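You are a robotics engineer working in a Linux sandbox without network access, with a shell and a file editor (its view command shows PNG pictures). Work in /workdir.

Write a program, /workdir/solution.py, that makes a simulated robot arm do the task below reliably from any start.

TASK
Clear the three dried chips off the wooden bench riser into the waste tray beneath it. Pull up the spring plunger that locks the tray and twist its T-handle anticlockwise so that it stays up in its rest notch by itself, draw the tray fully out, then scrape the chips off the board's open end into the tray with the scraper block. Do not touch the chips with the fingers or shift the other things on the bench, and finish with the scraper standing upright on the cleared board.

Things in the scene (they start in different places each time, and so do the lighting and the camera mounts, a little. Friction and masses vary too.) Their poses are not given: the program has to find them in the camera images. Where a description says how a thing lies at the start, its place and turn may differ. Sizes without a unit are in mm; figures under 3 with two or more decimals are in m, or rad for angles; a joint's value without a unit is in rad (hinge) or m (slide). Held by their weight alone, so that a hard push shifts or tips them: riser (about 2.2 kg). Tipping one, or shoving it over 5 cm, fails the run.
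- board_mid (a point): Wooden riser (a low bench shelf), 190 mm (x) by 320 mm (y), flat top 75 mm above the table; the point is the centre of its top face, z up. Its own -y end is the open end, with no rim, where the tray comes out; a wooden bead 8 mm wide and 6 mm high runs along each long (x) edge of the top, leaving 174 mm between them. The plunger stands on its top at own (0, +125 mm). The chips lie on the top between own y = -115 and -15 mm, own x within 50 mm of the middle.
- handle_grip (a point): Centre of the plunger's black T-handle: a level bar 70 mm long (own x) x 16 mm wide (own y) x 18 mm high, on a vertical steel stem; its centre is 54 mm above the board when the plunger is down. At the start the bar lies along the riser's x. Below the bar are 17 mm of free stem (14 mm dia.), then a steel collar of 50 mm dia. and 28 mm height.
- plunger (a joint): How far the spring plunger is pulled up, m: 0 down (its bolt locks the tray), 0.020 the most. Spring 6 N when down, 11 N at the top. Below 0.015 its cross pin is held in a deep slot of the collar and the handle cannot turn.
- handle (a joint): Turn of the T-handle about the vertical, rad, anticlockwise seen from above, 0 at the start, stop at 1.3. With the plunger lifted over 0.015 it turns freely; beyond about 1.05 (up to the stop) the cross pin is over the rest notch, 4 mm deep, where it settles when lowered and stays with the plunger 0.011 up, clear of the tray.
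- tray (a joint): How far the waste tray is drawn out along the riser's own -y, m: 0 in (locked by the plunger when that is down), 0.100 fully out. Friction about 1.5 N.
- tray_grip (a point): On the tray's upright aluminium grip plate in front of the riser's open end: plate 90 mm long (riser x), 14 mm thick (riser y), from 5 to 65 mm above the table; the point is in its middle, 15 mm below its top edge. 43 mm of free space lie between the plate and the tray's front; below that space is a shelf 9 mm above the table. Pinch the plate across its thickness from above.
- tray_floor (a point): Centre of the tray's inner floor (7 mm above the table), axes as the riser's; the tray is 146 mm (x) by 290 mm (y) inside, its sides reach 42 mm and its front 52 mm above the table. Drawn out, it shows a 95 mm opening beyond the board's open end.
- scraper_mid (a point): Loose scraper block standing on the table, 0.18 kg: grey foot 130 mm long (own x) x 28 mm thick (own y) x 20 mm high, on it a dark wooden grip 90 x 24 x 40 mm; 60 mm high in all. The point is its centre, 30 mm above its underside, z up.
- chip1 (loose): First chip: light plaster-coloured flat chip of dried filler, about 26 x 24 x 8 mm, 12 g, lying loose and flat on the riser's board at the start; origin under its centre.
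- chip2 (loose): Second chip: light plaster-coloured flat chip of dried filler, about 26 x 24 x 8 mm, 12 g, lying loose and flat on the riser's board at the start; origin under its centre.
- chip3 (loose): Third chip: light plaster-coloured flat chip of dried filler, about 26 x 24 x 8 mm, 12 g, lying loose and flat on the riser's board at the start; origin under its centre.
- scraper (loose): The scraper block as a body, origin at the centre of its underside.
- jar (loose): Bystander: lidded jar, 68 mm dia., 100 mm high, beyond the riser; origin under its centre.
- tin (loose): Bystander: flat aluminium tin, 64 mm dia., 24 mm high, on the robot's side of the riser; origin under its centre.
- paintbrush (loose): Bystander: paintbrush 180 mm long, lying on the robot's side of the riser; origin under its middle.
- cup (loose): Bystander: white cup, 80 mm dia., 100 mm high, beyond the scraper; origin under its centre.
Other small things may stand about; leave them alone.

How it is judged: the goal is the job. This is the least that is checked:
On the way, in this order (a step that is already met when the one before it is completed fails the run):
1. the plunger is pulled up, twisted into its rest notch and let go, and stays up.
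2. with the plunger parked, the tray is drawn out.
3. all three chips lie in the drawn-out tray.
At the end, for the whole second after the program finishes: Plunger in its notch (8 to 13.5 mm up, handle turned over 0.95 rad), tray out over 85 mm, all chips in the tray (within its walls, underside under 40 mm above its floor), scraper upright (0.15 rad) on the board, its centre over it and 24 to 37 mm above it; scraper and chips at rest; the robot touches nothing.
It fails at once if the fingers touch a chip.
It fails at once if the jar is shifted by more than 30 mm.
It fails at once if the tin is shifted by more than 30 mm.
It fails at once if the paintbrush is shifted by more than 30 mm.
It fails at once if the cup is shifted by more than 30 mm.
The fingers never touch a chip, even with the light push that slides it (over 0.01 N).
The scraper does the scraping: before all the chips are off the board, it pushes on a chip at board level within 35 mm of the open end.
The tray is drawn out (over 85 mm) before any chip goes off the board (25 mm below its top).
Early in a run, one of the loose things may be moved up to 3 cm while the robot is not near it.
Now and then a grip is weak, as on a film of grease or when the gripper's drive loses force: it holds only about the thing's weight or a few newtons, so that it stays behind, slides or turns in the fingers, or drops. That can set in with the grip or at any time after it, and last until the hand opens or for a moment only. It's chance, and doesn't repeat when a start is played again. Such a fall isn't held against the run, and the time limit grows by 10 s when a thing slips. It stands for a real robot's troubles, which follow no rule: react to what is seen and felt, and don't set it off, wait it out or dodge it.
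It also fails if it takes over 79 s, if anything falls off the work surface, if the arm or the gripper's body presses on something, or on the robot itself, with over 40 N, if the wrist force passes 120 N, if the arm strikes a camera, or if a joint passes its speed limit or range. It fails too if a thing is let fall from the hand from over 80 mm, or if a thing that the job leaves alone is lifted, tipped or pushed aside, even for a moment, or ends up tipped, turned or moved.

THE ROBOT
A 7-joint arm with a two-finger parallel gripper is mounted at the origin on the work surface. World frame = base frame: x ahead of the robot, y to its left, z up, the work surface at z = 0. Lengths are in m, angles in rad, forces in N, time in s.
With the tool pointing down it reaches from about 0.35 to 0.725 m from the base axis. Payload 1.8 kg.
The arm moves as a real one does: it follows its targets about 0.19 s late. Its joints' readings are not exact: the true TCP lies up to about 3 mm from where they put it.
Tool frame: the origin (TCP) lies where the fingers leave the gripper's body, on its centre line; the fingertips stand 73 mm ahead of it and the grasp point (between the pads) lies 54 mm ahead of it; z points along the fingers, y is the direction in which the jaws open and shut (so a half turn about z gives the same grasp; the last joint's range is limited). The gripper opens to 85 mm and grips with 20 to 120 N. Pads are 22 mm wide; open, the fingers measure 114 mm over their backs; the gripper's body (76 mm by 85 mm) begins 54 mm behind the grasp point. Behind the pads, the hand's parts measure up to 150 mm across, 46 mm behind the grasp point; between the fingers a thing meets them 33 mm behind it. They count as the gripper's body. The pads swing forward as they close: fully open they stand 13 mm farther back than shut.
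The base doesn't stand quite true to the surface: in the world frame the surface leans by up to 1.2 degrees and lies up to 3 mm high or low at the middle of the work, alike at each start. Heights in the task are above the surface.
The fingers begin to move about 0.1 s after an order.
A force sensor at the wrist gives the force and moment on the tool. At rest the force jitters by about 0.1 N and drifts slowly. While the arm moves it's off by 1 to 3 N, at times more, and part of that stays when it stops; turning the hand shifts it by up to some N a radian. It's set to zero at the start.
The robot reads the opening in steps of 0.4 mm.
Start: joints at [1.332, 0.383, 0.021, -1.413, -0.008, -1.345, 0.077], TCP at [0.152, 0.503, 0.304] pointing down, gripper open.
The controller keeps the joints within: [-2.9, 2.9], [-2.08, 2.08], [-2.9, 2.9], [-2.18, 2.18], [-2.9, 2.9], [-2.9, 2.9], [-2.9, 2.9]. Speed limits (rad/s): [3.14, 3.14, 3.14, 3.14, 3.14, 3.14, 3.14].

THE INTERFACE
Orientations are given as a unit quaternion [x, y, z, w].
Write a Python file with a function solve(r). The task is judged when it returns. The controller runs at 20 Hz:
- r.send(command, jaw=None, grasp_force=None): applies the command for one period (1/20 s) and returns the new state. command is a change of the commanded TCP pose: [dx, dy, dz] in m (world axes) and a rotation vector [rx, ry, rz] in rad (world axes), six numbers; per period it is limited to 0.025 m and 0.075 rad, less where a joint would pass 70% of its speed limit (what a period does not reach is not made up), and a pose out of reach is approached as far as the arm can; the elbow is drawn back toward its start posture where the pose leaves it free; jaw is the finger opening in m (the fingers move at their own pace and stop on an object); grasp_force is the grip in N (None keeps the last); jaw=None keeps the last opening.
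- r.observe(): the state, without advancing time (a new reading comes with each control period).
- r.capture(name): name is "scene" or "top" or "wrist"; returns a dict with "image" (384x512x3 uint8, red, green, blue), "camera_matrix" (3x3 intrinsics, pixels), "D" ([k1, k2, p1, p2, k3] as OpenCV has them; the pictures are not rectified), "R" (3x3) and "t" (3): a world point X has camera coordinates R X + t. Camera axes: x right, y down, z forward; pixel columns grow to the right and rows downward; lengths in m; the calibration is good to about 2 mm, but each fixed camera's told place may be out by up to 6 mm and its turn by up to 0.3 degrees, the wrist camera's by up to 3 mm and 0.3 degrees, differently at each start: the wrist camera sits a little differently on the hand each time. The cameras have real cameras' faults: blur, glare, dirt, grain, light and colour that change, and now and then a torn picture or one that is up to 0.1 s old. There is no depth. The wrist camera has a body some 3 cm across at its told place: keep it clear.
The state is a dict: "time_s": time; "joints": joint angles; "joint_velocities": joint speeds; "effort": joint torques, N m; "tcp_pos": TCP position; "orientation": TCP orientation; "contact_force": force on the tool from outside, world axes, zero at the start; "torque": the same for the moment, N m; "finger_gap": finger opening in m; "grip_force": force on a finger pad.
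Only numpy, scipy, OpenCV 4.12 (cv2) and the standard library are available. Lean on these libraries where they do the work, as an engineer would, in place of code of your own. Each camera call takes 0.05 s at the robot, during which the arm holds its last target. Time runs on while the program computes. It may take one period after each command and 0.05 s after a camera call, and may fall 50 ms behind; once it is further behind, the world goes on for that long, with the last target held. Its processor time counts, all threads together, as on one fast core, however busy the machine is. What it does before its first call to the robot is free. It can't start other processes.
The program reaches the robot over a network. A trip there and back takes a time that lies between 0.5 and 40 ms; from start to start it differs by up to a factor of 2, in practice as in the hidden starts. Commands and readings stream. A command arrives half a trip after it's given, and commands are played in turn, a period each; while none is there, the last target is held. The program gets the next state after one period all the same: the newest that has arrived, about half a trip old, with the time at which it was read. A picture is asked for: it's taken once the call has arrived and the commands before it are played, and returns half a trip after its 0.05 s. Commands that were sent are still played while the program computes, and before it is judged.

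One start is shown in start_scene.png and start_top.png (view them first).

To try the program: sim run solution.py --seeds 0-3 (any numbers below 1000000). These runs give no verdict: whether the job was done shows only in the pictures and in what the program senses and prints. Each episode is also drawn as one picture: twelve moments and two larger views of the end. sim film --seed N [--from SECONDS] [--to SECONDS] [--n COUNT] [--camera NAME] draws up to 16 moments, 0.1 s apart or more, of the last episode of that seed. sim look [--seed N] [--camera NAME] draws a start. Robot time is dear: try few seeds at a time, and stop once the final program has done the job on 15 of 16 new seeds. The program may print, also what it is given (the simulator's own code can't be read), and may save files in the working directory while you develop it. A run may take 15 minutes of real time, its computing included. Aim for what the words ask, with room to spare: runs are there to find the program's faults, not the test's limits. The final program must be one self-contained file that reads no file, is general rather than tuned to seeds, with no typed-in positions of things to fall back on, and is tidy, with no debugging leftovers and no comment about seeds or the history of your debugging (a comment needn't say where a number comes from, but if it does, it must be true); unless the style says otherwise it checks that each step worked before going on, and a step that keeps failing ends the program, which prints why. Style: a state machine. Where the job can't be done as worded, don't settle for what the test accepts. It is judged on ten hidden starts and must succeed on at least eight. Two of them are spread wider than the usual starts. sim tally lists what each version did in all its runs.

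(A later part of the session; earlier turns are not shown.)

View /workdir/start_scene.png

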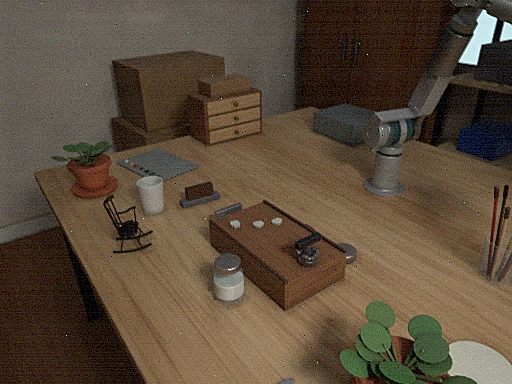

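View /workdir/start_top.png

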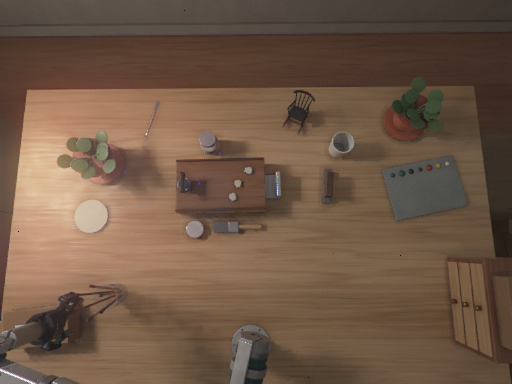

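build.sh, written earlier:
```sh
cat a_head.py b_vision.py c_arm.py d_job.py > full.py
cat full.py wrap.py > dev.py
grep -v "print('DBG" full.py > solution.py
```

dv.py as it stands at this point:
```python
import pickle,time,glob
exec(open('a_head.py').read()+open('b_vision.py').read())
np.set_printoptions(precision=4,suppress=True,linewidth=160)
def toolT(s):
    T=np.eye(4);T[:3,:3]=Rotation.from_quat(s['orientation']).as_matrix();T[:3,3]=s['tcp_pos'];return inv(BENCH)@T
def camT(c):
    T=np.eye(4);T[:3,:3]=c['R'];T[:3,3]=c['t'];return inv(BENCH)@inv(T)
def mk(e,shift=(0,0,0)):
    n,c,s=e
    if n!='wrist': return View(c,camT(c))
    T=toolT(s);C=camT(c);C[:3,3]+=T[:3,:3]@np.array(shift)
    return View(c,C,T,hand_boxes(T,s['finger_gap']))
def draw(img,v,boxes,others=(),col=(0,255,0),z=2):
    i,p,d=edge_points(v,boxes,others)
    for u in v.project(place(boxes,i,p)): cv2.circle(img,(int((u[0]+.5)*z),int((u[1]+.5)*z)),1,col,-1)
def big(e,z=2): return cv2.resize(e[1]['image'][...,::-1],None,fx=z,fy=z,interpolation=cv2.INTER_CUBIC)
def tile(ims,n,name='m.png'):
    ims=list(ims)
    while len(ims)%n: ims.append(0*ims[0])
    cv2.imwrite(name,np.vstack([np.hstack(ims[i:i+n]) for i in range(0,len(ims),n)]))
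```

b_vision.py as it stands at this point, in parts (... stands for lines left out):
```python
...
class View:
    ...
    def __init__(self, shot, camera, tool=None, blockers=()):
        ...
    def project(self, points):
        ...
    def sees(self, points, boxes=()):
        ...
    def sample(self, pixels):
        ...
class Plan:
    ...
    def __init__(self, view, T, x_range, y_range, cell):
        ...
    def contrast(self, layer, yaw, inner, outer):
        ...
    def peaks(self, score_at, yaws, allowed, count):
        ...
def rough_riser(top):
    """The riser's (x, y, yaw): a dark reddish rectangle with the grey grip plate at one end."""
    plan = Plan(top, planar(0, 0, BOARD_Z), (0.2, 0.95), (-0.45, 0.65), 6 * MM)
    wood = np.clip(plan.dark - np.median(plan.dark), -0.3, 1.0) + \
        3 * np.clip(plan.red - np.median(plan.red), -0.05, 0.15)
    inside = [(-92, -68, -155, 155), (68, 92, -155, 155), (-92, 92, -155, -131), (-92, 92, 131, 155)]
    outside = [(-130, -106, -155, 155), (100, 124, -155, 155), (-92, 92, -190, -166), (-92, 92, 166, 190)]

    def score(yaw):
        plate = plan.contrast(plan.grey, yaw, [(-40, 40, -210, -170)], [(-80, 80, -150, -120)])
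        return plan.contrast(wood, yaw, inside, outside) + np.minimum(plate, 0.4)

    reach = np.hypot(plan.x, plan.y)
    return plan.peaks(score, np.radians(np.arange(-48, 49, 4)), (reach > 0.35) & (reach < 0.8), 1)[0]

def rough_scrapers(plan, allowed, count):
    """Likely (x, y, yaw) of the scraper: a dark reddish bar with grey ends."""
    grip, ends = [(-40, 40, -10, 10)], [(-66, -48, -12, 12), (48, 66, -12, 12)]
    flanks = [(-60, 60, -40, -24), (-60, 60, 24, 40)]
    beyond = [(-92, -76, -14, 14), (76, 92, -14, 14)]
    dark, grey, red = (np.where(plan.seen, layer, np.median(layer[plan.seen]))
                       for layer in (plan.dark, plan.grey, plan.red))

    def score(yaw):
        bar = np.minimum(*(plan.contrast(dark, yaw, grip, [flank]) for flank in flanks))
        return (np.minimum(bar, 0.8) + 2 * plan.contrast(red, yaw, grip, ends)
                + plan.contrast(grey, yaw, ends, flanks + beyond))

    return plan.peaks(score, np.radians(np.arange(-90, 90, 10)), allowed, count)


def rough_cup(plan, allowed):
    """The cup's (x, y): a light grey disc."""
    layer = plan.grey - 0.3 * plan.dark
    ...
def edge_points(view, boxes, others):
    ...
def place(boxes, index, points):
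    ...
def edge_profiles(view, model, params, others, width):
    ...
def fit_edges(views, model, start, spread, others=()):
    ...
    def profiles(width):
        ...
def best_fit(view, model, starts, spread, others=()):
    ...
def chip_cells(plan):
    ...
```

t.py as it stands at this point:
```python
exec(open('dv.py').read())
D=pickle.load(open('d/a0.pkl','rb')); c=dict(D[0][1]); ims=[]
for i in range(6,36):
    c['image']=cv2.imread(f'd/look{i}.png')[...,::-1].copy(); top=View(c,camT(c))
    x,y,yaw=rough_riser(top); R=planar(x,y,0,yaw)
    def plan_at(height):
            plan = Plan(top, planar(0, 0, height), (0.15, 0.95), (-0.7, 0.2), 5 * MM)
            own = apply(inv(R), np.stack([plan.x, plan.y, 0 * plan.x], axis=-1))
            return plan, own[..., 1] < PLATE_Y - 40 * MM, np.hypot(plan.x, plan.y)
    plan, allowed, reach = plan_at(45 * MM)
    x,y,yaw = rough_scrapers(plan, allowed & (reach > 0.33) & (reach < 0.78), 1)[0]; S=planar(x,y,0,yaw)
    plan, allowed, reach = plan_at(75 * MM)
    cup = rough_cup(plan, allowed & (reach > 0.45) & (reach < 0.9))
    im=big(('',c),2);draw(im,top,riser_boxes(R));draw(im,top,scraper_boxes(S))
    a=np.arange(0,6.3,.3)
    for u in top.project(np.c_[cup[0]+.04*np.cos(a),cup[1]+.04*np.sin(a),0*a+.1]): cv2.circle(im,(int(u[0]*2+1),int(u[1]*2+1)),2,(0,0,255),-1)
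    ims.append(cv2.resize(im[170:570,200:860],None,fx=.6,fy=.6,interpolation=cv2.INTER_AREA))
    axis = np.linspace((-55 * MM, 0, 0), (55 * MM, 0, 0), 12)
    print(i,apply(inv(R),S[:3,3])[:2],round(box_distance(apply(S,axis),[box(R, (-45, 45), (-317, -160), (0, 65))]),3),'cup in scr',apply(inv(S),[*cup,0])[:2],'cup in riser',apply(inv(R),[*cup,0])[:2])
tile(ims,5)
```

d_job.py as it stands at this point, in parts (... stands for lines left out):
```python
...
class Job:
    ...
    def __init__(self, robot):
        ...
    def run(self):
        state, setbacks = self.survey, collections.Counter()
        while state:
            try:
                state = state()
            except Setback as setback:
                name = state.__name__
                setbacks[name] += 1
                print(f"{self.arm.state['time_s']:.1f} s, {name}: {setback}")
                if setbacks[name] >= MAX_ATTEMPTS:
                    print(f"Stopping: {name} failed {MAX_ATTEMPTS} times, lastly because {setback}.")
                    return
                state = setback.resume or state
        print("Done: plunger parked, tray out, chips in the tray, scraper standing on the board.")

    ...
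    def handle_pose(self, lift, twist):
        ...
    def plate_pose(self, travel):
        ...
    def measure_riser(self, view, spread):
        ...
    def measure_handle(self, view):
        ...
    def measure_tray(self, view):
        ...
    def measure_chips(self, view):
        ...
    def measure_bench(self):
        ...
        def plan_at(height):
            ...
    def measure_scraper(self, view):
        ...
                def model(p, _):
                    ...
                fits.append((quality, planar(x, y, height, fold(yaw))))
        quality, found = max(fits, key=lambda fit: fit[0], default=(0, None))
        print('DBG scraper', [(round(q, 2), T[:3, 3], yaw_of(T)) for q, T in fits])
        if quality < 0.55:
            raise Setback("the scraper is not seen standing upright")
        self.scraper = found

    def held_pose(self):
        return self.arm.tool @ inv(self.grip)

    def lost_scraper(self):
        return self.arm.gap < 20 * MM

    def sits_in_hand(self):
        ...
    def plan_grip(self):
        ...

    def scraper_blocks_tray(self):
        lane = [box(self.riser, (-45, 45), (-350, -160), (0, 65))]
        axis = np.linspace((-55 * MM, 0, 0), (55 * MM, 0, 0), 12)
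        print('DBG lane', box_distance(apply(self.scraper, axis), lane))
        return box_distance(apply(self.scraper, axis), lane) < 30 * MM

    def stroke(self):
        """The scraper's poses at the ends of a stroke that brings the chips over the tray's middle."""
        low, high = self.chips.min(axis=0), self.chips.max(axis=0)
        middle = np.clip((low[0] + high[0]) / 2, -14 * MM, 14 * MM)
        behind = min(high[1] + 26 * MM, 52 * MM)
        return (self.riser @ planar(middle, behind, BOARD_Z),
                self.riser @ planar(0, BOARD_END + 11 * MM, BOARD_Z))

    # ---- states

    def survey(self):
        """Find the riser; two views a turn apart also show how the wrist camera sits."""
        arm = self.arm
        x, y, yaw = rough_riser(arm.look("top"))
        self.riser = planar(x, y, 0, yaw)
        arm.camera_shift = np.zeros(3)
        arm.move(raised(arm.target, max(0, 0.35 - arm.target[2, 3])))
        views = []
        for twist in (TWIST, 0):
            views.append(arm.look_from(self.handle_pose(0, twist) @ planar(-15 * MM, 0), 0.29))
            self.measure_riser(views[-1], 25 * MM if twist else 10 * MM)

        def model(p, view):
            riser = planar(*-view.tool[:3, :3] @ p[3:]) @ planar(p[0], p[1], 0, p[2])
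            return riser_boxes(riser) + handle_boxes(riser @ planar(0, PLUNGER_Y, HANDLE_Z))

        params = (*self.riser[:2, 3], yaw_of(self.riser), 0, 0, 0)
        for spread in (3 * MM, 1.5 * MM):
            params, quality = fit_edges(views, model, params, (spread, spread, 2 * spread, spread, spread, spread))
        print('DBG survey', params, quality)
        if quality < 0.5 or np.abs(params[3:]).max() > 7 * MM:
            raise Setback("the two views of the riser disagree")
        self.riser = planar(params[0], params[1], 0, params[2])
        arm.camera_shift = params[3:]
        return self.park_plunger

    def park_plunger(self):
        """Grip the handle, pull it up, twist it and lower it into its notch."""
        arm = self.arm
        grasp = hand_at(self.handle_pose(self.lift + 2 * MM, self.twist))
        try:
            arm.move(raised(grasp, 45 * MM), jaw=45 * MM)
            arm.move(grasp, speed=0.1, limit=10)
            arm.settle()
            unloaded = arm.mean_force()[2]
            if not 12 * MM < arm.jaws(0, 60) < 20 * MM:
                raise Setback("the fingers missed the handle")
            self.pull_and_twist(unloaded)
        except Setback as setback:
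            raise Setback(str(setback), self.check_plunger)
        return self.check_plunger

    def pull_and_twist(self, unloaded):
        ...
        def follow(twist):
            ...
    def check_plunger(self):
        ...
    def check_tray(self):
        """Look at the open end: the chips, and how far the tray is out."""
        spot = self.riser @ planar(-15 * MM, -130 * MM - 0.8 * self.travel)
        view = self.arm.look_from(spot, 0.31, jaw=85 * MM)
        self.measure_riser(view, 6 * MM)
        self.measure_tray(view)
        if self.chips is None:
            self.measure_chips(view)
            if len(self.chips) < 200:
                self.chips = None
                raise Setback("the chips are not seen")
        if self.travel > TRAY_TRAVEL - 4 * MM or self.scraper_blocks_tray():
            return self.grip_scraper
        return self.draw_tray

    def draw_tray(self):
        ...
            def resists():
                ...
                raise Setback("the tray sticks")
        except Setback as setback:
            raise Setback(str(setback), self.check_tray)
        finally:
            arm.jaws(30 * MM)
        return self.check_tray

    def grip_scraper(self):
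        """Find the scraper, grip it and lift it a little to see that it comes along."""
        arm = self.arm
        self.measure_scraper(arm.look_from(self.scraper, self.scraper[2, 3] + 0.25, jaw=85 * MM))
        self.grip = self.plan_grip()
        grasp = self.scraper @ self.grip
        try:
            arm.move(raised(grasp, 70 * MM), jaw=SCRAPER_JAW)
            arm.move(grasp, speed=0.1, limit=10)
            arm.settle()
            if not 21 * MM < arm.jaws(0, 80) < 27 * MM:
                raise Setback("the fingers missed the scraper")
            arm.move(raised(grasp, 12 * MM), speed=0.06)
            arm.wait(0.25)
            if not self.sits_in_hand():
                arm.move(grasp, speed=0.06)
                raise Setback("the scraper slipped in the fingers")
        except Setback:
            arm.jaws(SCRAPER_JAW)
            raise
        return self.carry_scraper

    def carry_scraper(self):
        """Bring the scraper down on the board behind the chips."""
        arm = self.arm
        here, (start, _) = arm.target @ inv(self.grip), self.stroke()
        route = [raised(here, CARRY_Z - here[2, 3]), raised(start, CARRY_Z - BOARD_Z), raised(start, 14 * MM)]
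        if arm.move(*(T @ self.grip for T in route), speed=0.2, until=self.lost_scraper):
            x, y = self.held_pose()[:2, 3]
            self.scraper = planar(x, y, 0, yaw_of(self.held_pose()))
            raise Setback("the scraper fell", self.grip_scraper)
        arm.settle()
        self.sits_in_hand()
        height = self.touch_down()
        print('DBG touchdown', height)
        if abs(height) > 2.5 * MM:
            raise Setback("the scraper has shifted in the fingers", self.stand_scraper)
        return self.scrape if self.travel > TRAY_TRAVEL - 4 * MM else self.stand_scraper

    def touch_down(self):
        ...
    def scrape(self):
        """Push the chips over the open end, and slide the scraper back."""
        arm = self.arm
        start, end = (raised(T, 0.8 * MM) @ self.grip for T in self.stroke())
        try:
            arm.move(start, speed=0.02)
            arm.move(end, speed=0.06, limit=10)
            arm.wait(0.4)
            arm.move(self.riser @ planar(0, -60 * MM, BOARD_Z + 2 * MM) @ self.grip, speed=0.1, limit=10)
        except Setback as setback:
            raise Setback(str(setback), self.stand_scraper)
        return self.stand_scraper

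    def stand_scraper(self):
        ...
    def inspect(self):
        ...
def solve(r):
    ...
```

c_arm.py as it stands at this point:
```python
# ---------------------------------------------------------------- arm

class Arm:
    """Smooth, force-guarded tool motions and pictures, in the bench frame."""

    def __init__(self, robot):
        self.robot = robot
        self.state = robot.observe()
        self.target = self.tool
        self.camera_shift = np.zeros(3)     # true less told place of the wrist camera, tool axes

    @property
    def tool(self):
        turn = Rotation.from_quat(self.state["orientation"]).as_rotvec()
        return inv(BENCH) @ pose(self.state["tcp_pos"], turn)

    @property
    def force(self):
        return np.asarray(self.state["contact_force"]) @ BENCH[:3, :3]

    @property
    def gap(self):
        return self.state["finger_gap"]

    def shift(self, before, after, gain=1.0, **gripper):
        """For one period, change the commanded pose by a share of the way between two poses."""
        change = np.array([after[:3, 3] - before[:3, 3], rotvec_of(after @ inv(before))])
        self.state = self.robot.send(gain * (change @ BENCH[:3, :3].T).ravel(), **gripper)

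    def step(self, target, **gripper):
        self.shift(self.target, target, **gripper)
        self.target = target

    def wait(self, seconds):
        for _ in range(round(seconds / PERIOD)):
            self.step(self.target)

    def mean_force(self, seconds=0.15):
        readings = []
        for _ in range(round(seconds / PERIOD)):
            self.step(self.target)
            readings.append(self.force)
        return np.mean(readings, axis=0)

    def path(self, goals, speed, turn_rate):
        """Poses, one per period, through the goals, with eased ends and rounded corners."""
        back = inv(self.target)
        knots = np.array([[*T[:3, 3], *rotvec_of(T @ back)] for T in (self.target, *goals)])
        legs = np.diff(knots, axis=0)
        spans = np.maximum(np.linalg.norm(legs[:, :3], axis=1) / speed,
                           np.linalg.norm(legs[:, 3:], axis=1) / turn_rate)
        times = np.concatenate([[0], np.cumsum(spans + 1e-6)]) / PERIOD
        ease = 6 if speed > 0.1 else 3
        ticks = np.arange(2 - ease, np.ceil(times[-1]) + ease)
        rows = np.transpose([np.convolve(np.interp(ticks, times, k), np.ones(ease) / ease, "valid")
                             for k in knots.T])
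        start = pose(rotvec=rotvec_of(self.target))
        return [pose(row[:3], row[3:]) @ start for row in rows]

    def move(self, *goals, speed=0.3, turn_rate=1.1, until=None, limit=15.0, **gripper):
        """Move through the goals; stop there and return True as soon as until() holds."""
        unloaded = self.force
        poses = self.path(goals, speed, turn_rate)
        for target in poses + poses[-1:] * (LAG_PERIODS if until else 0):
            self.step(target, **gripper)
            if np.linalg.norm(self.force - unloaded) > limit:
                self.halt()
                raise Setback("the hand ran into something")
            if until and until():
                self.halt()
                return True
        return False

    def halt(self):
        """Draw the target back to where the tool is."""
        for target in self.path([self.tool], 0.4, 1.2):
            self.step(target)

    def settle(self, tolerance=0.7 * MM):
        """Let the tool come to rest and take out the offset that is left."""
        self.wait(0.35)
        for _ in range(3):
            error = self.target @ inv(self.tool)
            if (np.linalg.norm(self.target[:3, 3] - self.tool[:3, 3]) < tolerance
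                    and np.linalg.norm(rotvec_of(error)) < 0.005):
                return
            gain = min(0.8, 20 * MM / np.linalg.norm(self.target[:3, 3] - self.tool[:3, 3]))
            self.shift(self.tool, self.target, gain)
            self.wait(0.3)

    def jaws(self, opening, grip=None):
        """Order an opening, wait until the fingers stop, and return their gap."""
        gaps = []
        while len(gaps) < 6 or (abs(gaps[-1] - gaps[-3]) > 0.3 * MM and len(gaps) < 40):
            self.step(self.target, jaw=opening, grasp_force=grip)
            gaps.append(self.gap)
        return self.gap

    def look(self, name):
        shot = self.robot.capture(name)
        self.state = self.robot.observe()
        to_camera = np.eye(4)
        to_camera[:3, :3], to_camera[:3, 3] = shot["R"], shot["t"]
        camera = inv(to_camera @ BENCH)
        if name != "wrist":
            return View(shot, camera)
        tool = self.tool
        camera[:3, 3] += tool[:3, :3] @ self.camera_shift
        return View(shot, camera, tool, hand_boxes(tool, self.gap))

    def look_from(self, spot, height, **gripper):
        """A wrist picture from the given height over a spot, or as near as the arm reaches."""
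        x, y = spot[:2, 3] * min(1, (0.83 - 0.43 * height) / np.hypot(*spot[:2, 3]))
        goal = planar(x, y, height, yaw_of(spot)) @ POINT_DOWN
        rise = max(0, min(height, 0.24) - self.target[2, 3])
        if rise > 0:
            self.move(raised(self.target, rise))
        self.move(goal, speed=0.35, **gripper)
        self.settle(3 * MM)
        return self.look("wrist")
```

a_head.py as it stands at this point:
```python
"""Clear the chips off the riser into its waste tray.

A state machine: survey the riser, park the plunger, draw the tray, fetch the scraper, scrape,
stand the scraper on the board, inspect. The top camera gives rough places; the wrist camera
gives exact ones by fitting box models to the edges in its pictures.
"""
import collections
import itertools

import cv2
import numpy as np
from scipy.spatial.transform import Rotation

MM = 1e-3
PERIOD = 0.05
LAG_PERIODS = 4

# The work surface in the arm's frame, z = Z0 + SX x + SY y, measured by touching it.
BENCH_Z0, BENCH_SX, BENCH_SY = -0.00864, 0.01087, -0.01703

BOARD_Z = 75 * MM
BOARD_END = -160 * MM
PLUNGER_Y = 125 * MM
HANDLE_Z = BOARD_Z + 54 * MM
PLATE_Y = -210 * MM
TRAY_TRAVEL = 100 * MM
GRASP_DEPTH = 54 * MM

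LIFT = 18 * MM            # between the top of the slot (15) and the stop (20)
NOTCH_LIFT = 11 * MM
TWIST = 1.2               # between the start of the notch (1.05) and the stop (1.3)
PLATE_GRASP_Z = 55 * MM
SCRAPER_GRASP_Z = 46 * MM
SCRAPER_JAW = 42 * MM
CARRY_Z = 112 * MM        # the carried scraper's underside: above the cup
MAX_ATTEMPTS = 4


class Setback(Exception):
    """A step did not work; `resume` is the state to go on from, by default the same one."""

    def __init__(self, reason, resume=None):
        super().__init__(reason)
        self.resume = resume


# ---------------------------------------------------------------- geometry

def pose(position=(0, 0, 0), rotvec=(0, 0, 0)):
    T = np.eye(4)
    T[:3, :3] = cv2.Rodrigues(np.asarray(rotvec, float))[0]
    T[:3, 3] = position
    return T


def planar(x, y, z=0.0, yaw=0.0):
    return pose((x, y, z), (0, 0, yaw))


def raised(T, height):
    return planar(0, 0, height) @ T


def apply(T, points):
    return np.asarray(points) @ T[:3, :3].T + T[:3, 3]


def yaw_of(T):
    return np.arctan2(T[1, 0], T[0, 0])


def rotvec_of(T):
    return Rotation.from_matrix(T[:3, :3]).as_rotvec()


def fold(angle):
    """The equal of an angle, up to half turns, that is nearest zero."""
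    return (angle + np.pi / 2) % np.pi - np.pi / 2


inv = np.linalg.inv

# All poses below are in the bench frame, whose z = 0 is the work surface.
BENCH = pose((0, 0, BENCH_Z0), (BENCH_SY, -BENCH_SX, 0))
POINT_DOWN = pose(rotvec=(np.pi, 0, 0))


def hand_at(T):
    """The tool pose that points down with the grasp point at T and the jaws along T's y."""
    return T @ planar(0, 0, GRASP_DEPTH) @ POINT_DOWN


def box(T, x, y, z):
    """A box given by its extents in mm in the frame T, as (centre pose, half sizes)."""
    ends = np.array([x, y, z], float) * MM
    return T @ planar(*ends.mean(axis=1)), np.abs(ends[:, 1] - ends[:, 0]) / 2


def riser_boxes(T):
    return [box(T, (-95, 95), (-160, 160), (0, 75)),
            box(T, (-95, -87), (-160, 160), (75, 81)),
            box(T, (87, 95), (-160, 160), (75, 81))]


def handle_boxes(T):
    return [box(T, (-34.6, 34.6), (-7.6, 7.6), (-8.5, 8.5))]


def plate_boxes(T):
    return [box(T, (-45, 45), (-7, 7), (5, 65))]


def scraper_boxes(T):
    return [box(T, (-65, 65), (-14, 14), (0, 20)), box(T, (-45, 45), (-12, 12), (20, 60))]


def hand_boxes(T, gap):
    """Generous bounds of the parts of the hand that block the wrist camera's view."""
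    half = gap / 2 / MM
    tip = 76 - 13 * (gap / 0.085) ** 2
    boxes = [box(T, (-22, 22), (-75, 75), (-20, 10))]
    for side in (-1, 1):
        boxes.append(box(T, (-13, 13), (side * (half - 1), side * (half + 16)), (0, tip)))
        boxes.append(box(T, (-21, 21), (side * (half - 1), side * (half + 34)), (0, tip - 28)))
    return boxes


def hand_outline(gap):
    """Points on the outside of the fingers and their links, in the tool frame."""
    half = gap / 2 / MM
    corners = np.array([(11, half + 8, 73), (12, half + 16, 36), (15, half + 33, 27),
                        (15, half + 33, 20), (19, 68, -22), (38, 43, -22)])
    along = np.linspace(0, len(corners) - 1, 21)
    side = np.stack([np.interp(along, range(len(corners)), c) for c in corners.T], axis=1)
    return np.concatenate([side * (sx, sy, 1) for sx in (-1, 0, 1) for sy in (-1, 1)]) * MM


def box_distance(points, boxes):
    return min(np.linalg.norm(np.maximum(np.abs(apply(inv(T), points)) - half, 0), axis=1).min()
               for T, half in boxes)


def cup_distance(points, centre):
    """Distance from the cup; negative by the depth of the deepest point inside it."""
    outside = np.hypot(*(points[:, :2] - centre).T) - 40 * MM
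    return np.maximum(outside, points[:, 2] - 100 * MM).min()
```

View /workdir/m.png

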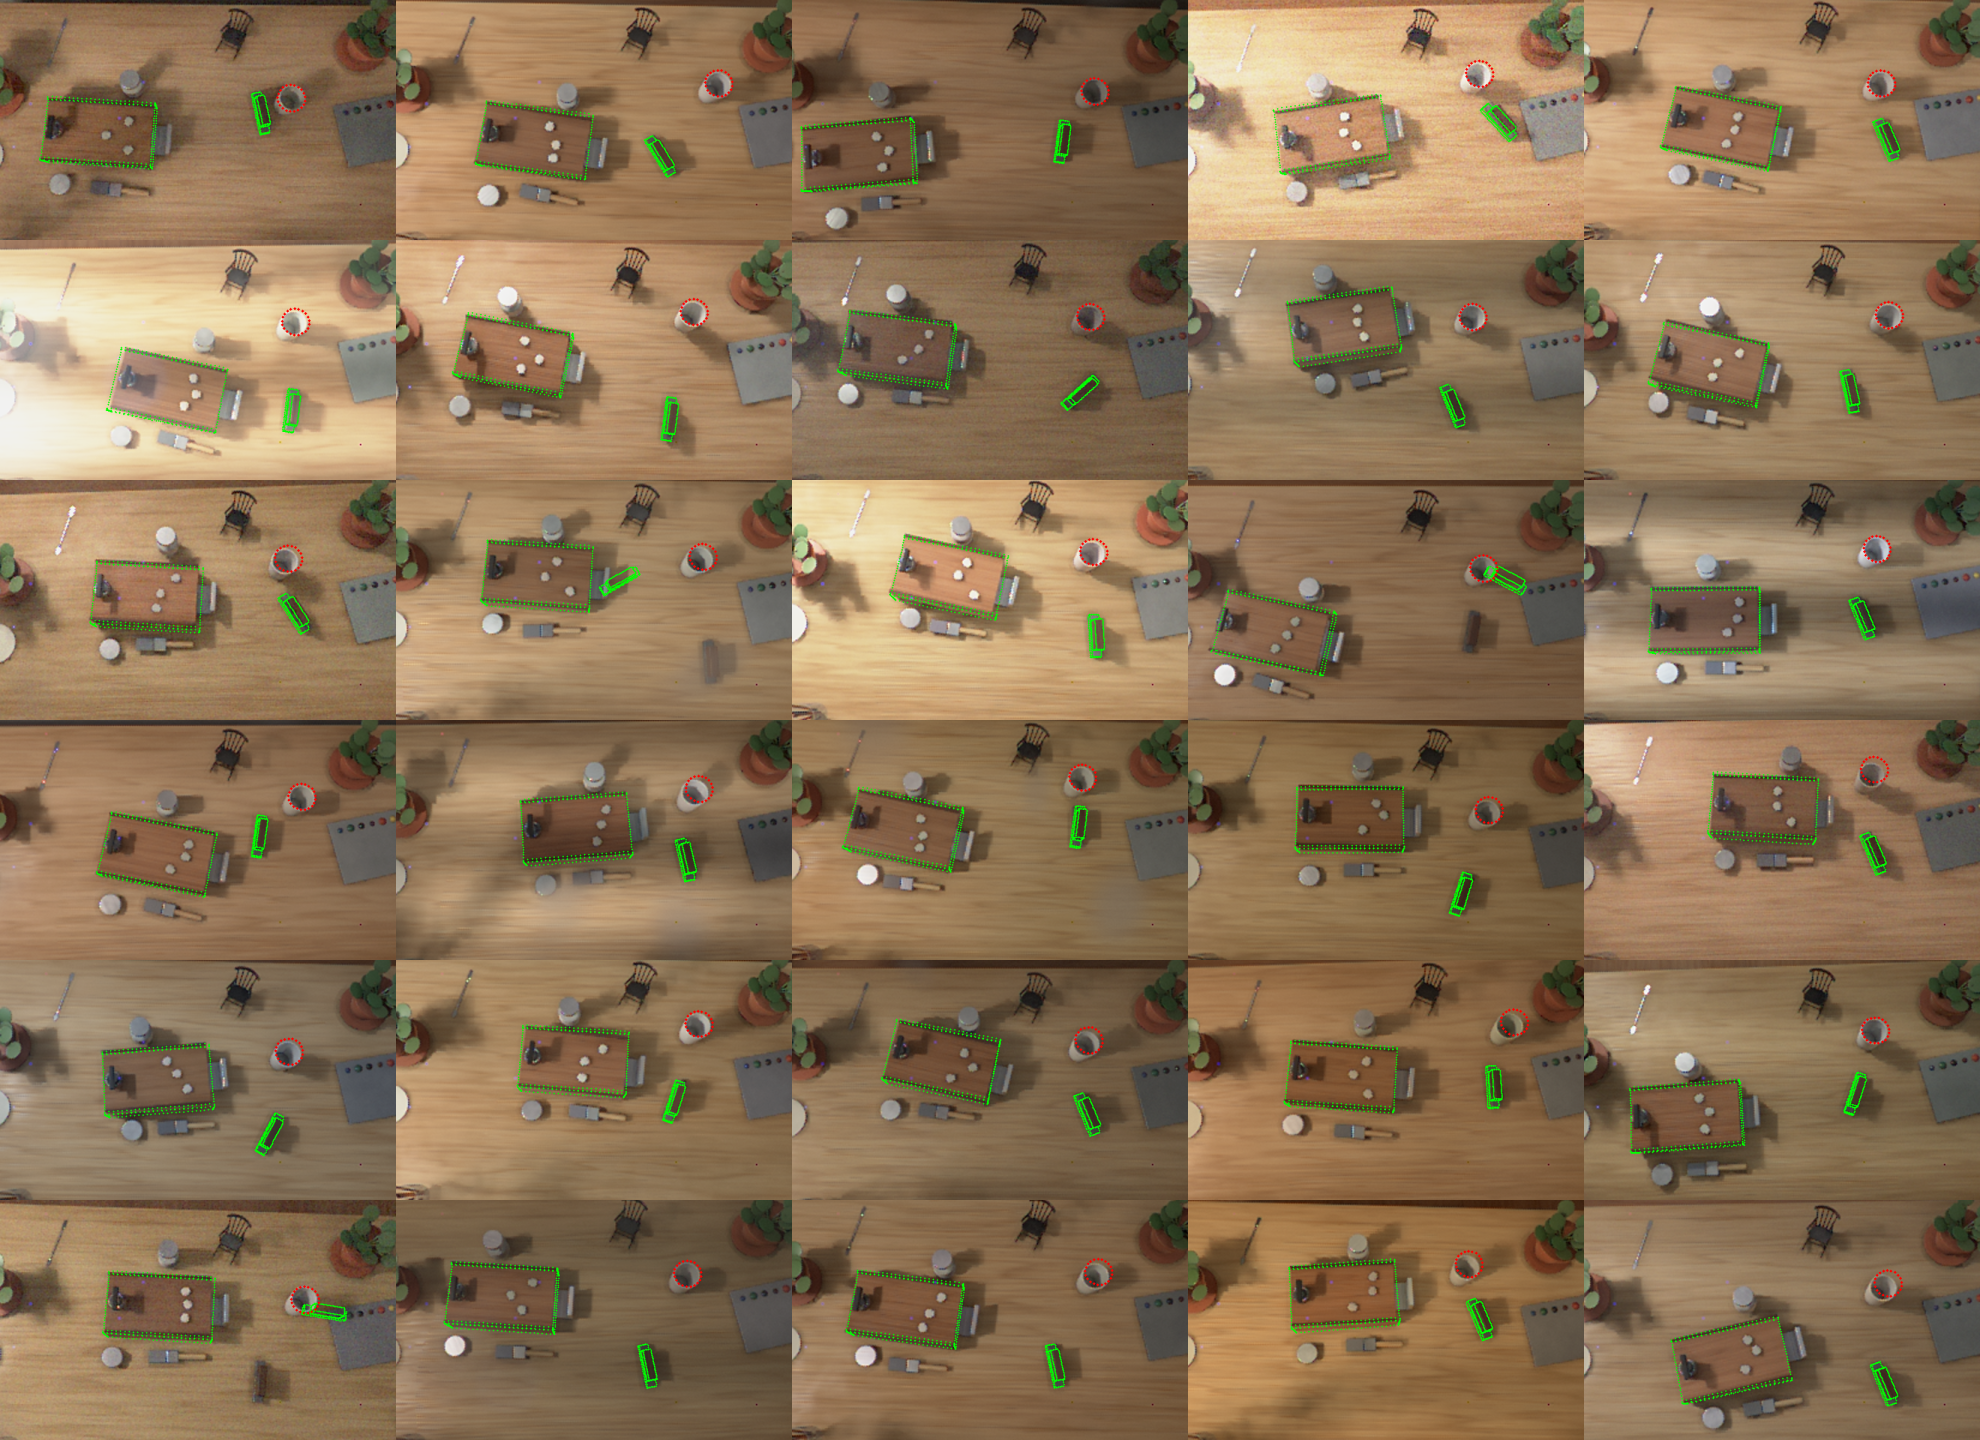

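```bash
cd /workdir; python3 - <<'E'
s=open('b_vision.py').read()
a=s.index("    def score(yaw):\n        bar");b=s.index("    return plan.peaks(score, np.radians(np.arange(-90")
s=s[:a]+'''    unlike_table = 0.4 * dark + grey

    def score(yaw):
        apart = np.min([plan.contrast(unlike_table, yaw, grip + ends, [side]) for side in sides], axis=0)
        return apart + plan.contrast(red, yaw, grip, ends)

'''+s[b:]
s=s.replace('''    flanks = [(-60, 60, -40, -24), (-60, 60, 24, 40)]
    beyond = [(-92, -76, -14, 14), (76, 92, -14, 14)]
''','''    sides = [(-60, 60, -40, -24), (-60, 60, 24, 40), (-92, -76, -14, 14), (76, 92, -14, 14)]
''').replace("plan.red))\n\n    unlike","plan.red))\n    unlike")
open('b_vision.py','w').write(s)
s=open('t.py').read()
s=s.replace("x,y,yaw = rough_scrapers","t=time.time();x,y,yaw = rough_scrapers").replace("; S=planar(x,y,0,yaw)","; S=planar(x,y,0,yaw);t=time.time()-t").replace("plan_at(75","plan_at(90")
s=s.replace("    print(i,apply","    if i in (17,19,31): print(t,i,apply")
open('t.py','w').write(s)

s=open('d_job.py').read()
s=s.replace("plan_at(75 * MM)","plan_at(90 * MM)")
s=s.replace('''        lane = [box(self.riser, (-45, 45), (-350, -160), (0, 65))]''','''        lane = [box(self.riser, (-45, 45), (-317, -160), (0, 65))]''').replace("axis), lane) < 30 * MM","axis), lane) < 45 * MM")
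s=s.replace('''    def stroke(self):''','''    def plate_hand(self, travel, along=0.0):
        return hand_at(self.plate_pose(travel) @ planar(along, 0, PLATE_GRASP_Z))

    def clear_travel(self):
        """How far the pinching hand can draw the tray before it comes near the cup."""
        outline = hand_outline(PLATE_JAW)
        for travel in np.linspace(TRAY_TRAVEL, 0, 21):
            if cup_distance(apply(self.plate_hand(travel), outline), self.cup) > 12 * MM:
                break
        return travel

    def stroke(self):''').replace("def plate_hand(self, travel, along=0.0)","def plate_hand(self, travel)").replace("hand_at(self.plate_pose(travel) @ planar(along, 0, PLATE_GRASP_Z))","hand_at(raised(self.plate_pose(travel), PLATE_GRASP_Z))")
a=s.index("        if self.travel > TRAY_TRAVEL - 4 * MM or self.scraper_b");b=s.index("    def grip_scraper")
s=s[:a]+'''        if self.tray_is_out() or self.scraper_blocks_tray():
            return self.grip_scraper
        cup_in_way = self.clear_travel() < min(self.travel + 15 * MM, TRAY_TRAVEL)
        return self.nudge_tray if cup_in_way else self.draw_tray

    def draw_tray(self):
        """Pinch the grip plate and pull."""
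        arm = self.arm
        grasp, travel = self.plate_hand(self.travel), self.clear_travel()
        with resuming(self.check_tray):
            try:
                self.descend_to(grasp, PLATE_JAW)
                if not 10 * MM < arm.jaws(0, 40) < 18 * MM:
                    raise Setback("the fingers missed the grip plate")
                self.slide_tray(self.plate_hand(travel), 3 * MM if travel == TRAY_TRAVEL else 0)
            finally:
                arm.jaws(PLATE_JAW)
        return self.check_tray

    def nudge_tray(self):
        """With the cup in the hand's way, push the plate to its stop from behind, fingers shut."""
        with resuming(self.check_tray):
            self.descend_to(raised(self.plate_hand(self.travel - 27 * MM), 8 * MM), 0)
            self.slide_tray(raised(self.plate_hand(TRAY_TRAVEL - 21 * MM), 8 * MM), 10 * MM)
            self.arm.move(self.arm.target @ planar(0, -5 * MM), speed=0.05)
        return self.check_tray

    def slide_tray(self, end, overrun):
        """Move the hand to `end` and slowly on by `overrun`, or until the tray meets its stop."""
        arm = self.arm
        unloaded = arm.mean_force()

        def resists():
            return (arm.force - unloaded) @ self.riser[:3, 1] > 5.5

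        if not arm.move(end @ planar(0, -8 * MM), speed=0.08, until=resists):
            arm.move(end @ planar(0, overrun), speed=0.015, until=resists)
        self.travel = PLATE_Y - apply(inv(self.riser), arm.tool[:3, 3])[1]
        print('DBG drawn', self.travel, arm.force - unloaded)

'''+s[b:]
s=s.replace("self.travel > TRAY_TRAVEL - 4 * MM","self.tray_is_out()")
s=s.replace('''    def held_pose(self):''','''    def tray_is_out(self):
        return self.travel > TRAY_TRAVEL - 4 * MM

    def held_pose(self):''')
s=s.replace('''    # ---- states
''','''    # ---- states

    def descend_to(self, grasp, opening):
        self.arm.move(raised(grasp, 60 * MM), jaw=opening)
        self.arm.move(grasp, speed=0.1, limit=10)
        self.arm.settle()
''')
s=s.replace('''        try:
            arm.move(raised(grasp, 45 * MM), jaw=45 * MM)
            arm.move(grasp, speed=0.1, limit=10)
            arm.settle()
''','''        with resuming(self.check_plunger):
            self.descend_to(grasp, 45 * MM)
''').replace('''        except Setback as setback:
            raise Setback(str(setback), self.check_plunger)
''','')
s=s.replace('''            arm.move(raised(grasp, 70 * MM), jaw=SCRAPER_JAW)
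            arm.move(grasp, speed=0.1, limit=10)
            arm.settle()
''','''            self.descend_to(grasp, SCRAPER_JAW)
''')
s=s.replace('''        try:
            arm.move(start, speed=0.02)''','''        with resuming(self.stand_scraper):
            arm.move(start, speed=0.02)''').replace('''        except Setback as setback:
            raise Setback(str(setback), self.stand_scraper)
''','')
s=s.replace('''        x, y, yaw = rough_riser(arm.look("top"))''','''        top = arm.look("top")
        x, y, yaw = rough_riser(top)''')
s=s.replace('''        arm.camera_shift = params[3:]
''','''        arm.camera_shift = params[3:]
        seen_off, quality = fit_edges([top], lambda p, _: riser_boxes(planar(*p) @ self.riser), (0, 0), (16 * MM, 16 * MM))
        print('DBG top', seen_off, quality)
        arm.top_shift = -seen_off
''')
open('d_job.py','w').write(s)
s=open('c_arm.py').read()
s=s.replace('''        if name != "wrist":
''','''        if name == "top":
            camera[:2, 3] += self.top_shift
''').replace('''tool axes
''','''tool axes
        self.top_shift = np.zeros(2)        # the same for the top camera, along the bench
''')
open('c_arm.py','w').write(s)
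s=open('d_job.py').read()
s=s.replace('''        top = arm.look("top")
        x, y, yaw = rough_riser(top)
        self.riser = planar(x, y, 0, yaw)
        arm.camera_shift = np.zeros(3)
''','''        arm.camera_shift, arm.top_shift = np.zeros(3), np.zeros(2)
        top = arm.look("top")
        x, y, yaw = rough_riser(top)
        self.riser = planar(x, y, 0, yaw)
''')
open('d_job.py','w').write(s)
s=open('a_head.py').read()
s=s.replace("import itertools","import contextlib\nimport itertools").replace("SCRAPER_GRASP_Z = ","PLATE_JAW = 30 * MM\nSCRAPER_GRASP_Z = ")
s=s.replace('''        self.resume = resume
''','''        self.resume = resume


@contextlib.contextmanager
def resuming(state):
    """Have any setback in the block go on from the given state."""
    try:
        yield
    except Setback as setback:
        setback.resume = setback.resume or state
        raise
''')
open('a_head.py','w').write(s)
E
python3 t.py; sh build.sh; sim run dev.py --seeds 0
```

View /workdir/m.png

```text
0.10566210746765137 17 [-0.2277 -0.5282] 0.244 cup in scr [0.3   0.025] cup in riser [ 0.0698 -0.4823]
0.11212301254272461 19 [ 0.1223 -0.5752] 0.261 cup in scr [0.1767 0.0058] cup in riser [ 0.2986 -0.5632]
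0.10284972190856934 31 [-0.2017 -0.3118] 0.102 cup in scr [ 0.2482 -0.0832] cup in riser [ 0.0364 -0.4205]
seed 0: ran (43.62 s, 1.05 s of it while the program computed)
  peaks (forces smoothed over 0.04 s; joint_speed as a share of its limit): {'wrist_N': 14.24, 'joint_speed': 0.35}
  printed:
    [3.3 #1] DBG riser (0.5416 0.1441 -0.2282) 0.7018
    [5.0 #2] DBG riser (0.5404 0.1468 -0.2298) 0.9292
    [5.0 #2] DBG survey [ 0.5433  0.1462 -0.2302  0.0027 -0.0001  0.0007] 0.7627
    [5.0 #2] DBG top [0.0044 0.0012] 0.7877
    [9.3 #2] DBG pull [  2.6705  -5.9543 -11.6727] 0.0011 -0.0004
    [11.4 #2] DBG twisted [  2.1206  -0.9445 -11.7837] -0.0020 -0.0003
    [12.0 #2] DBG lowered [  3.098   -0.8635 -10.5265] -0.0053
    [13.6 #3] DBG riser (0.5437 0.1471 -0.2262) 0.8037
    [13.6 #3] DBG handle 0.0089 1.2424 0.6566
    [13.6 #4] DBG bench 0.5300 -0.3850 0.1745 [ 0.685 -0.36 ]
    [15.6 #5] DBG riser (0.5419 0.1486 -0.2270) 0.9530
    [15.6 #5] DBG tray -0.0007 0.7292
    [15.6 #5] DBG chips 1548 [-0.058 -0.114] [ 0.06  -0.018]
    [15.6 #5] DBG lane 0.2141
    [21.0 #5] DBG drawn 0.0991 [0.074  3.951  6.1108]
    [23.0 #6] DBG riser (0.5422 0.1482 -0.2309) 0.7158
    [23.0 #6] DBG tray 0.0966 0.6458
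    [24.8 #7] DBG scraper ((0.8400 [ 0.5327 -0.39    0.    ] 0.1418) (0.0900 [ 0.6153 -0.4225  0.    ] -0.5037))
    [24.8 #7] DBG grip (10.0000 8.8000 8.8000 7.8000 9.5000 8.3000 8.3000 7.3000 9.5000 8.3000 8.3000 7.3000 9.0000 7.8000 7.8000 6.8000 9.0000 7.8000 7.8000 6.8000)
    [28.0 #8] DBG inhand -0.0009 0.0005 0.0033 0.9244
    [33.0 #9] DBG inhand -0.0007 0.0016 0.0036 0.8824
    [34.5 #9] DBG touchdown -0.0005
    [41.9 #10] DBG riser (0.5417 0.1486 -0.2250) 0.8633
    [41.9 #10] DBG tray 0.0962 0.7778
    [41.9 #10] DBG scraper ((0.2500 [0.636  0.0547 0.    ] -1.1670) (0.3100 [0.4145 0.0954 0.    ] 0.7439) (0.8600 [0.5284 0.0914 0.075 ] -0.2271) (0.2400 [0.4273 0.0586 0.075 ] 1.3480))
    [41.9 #10] DBG chips 0 [1. 1.] [-1. -1.]
    [41.9 #10] Done: plunger parked, tray out, chips in the tray, scraper standing on the board.
    saved 0
seed 0 drawn, picture: /workdir/pics/film_9_0.png
1 run
```

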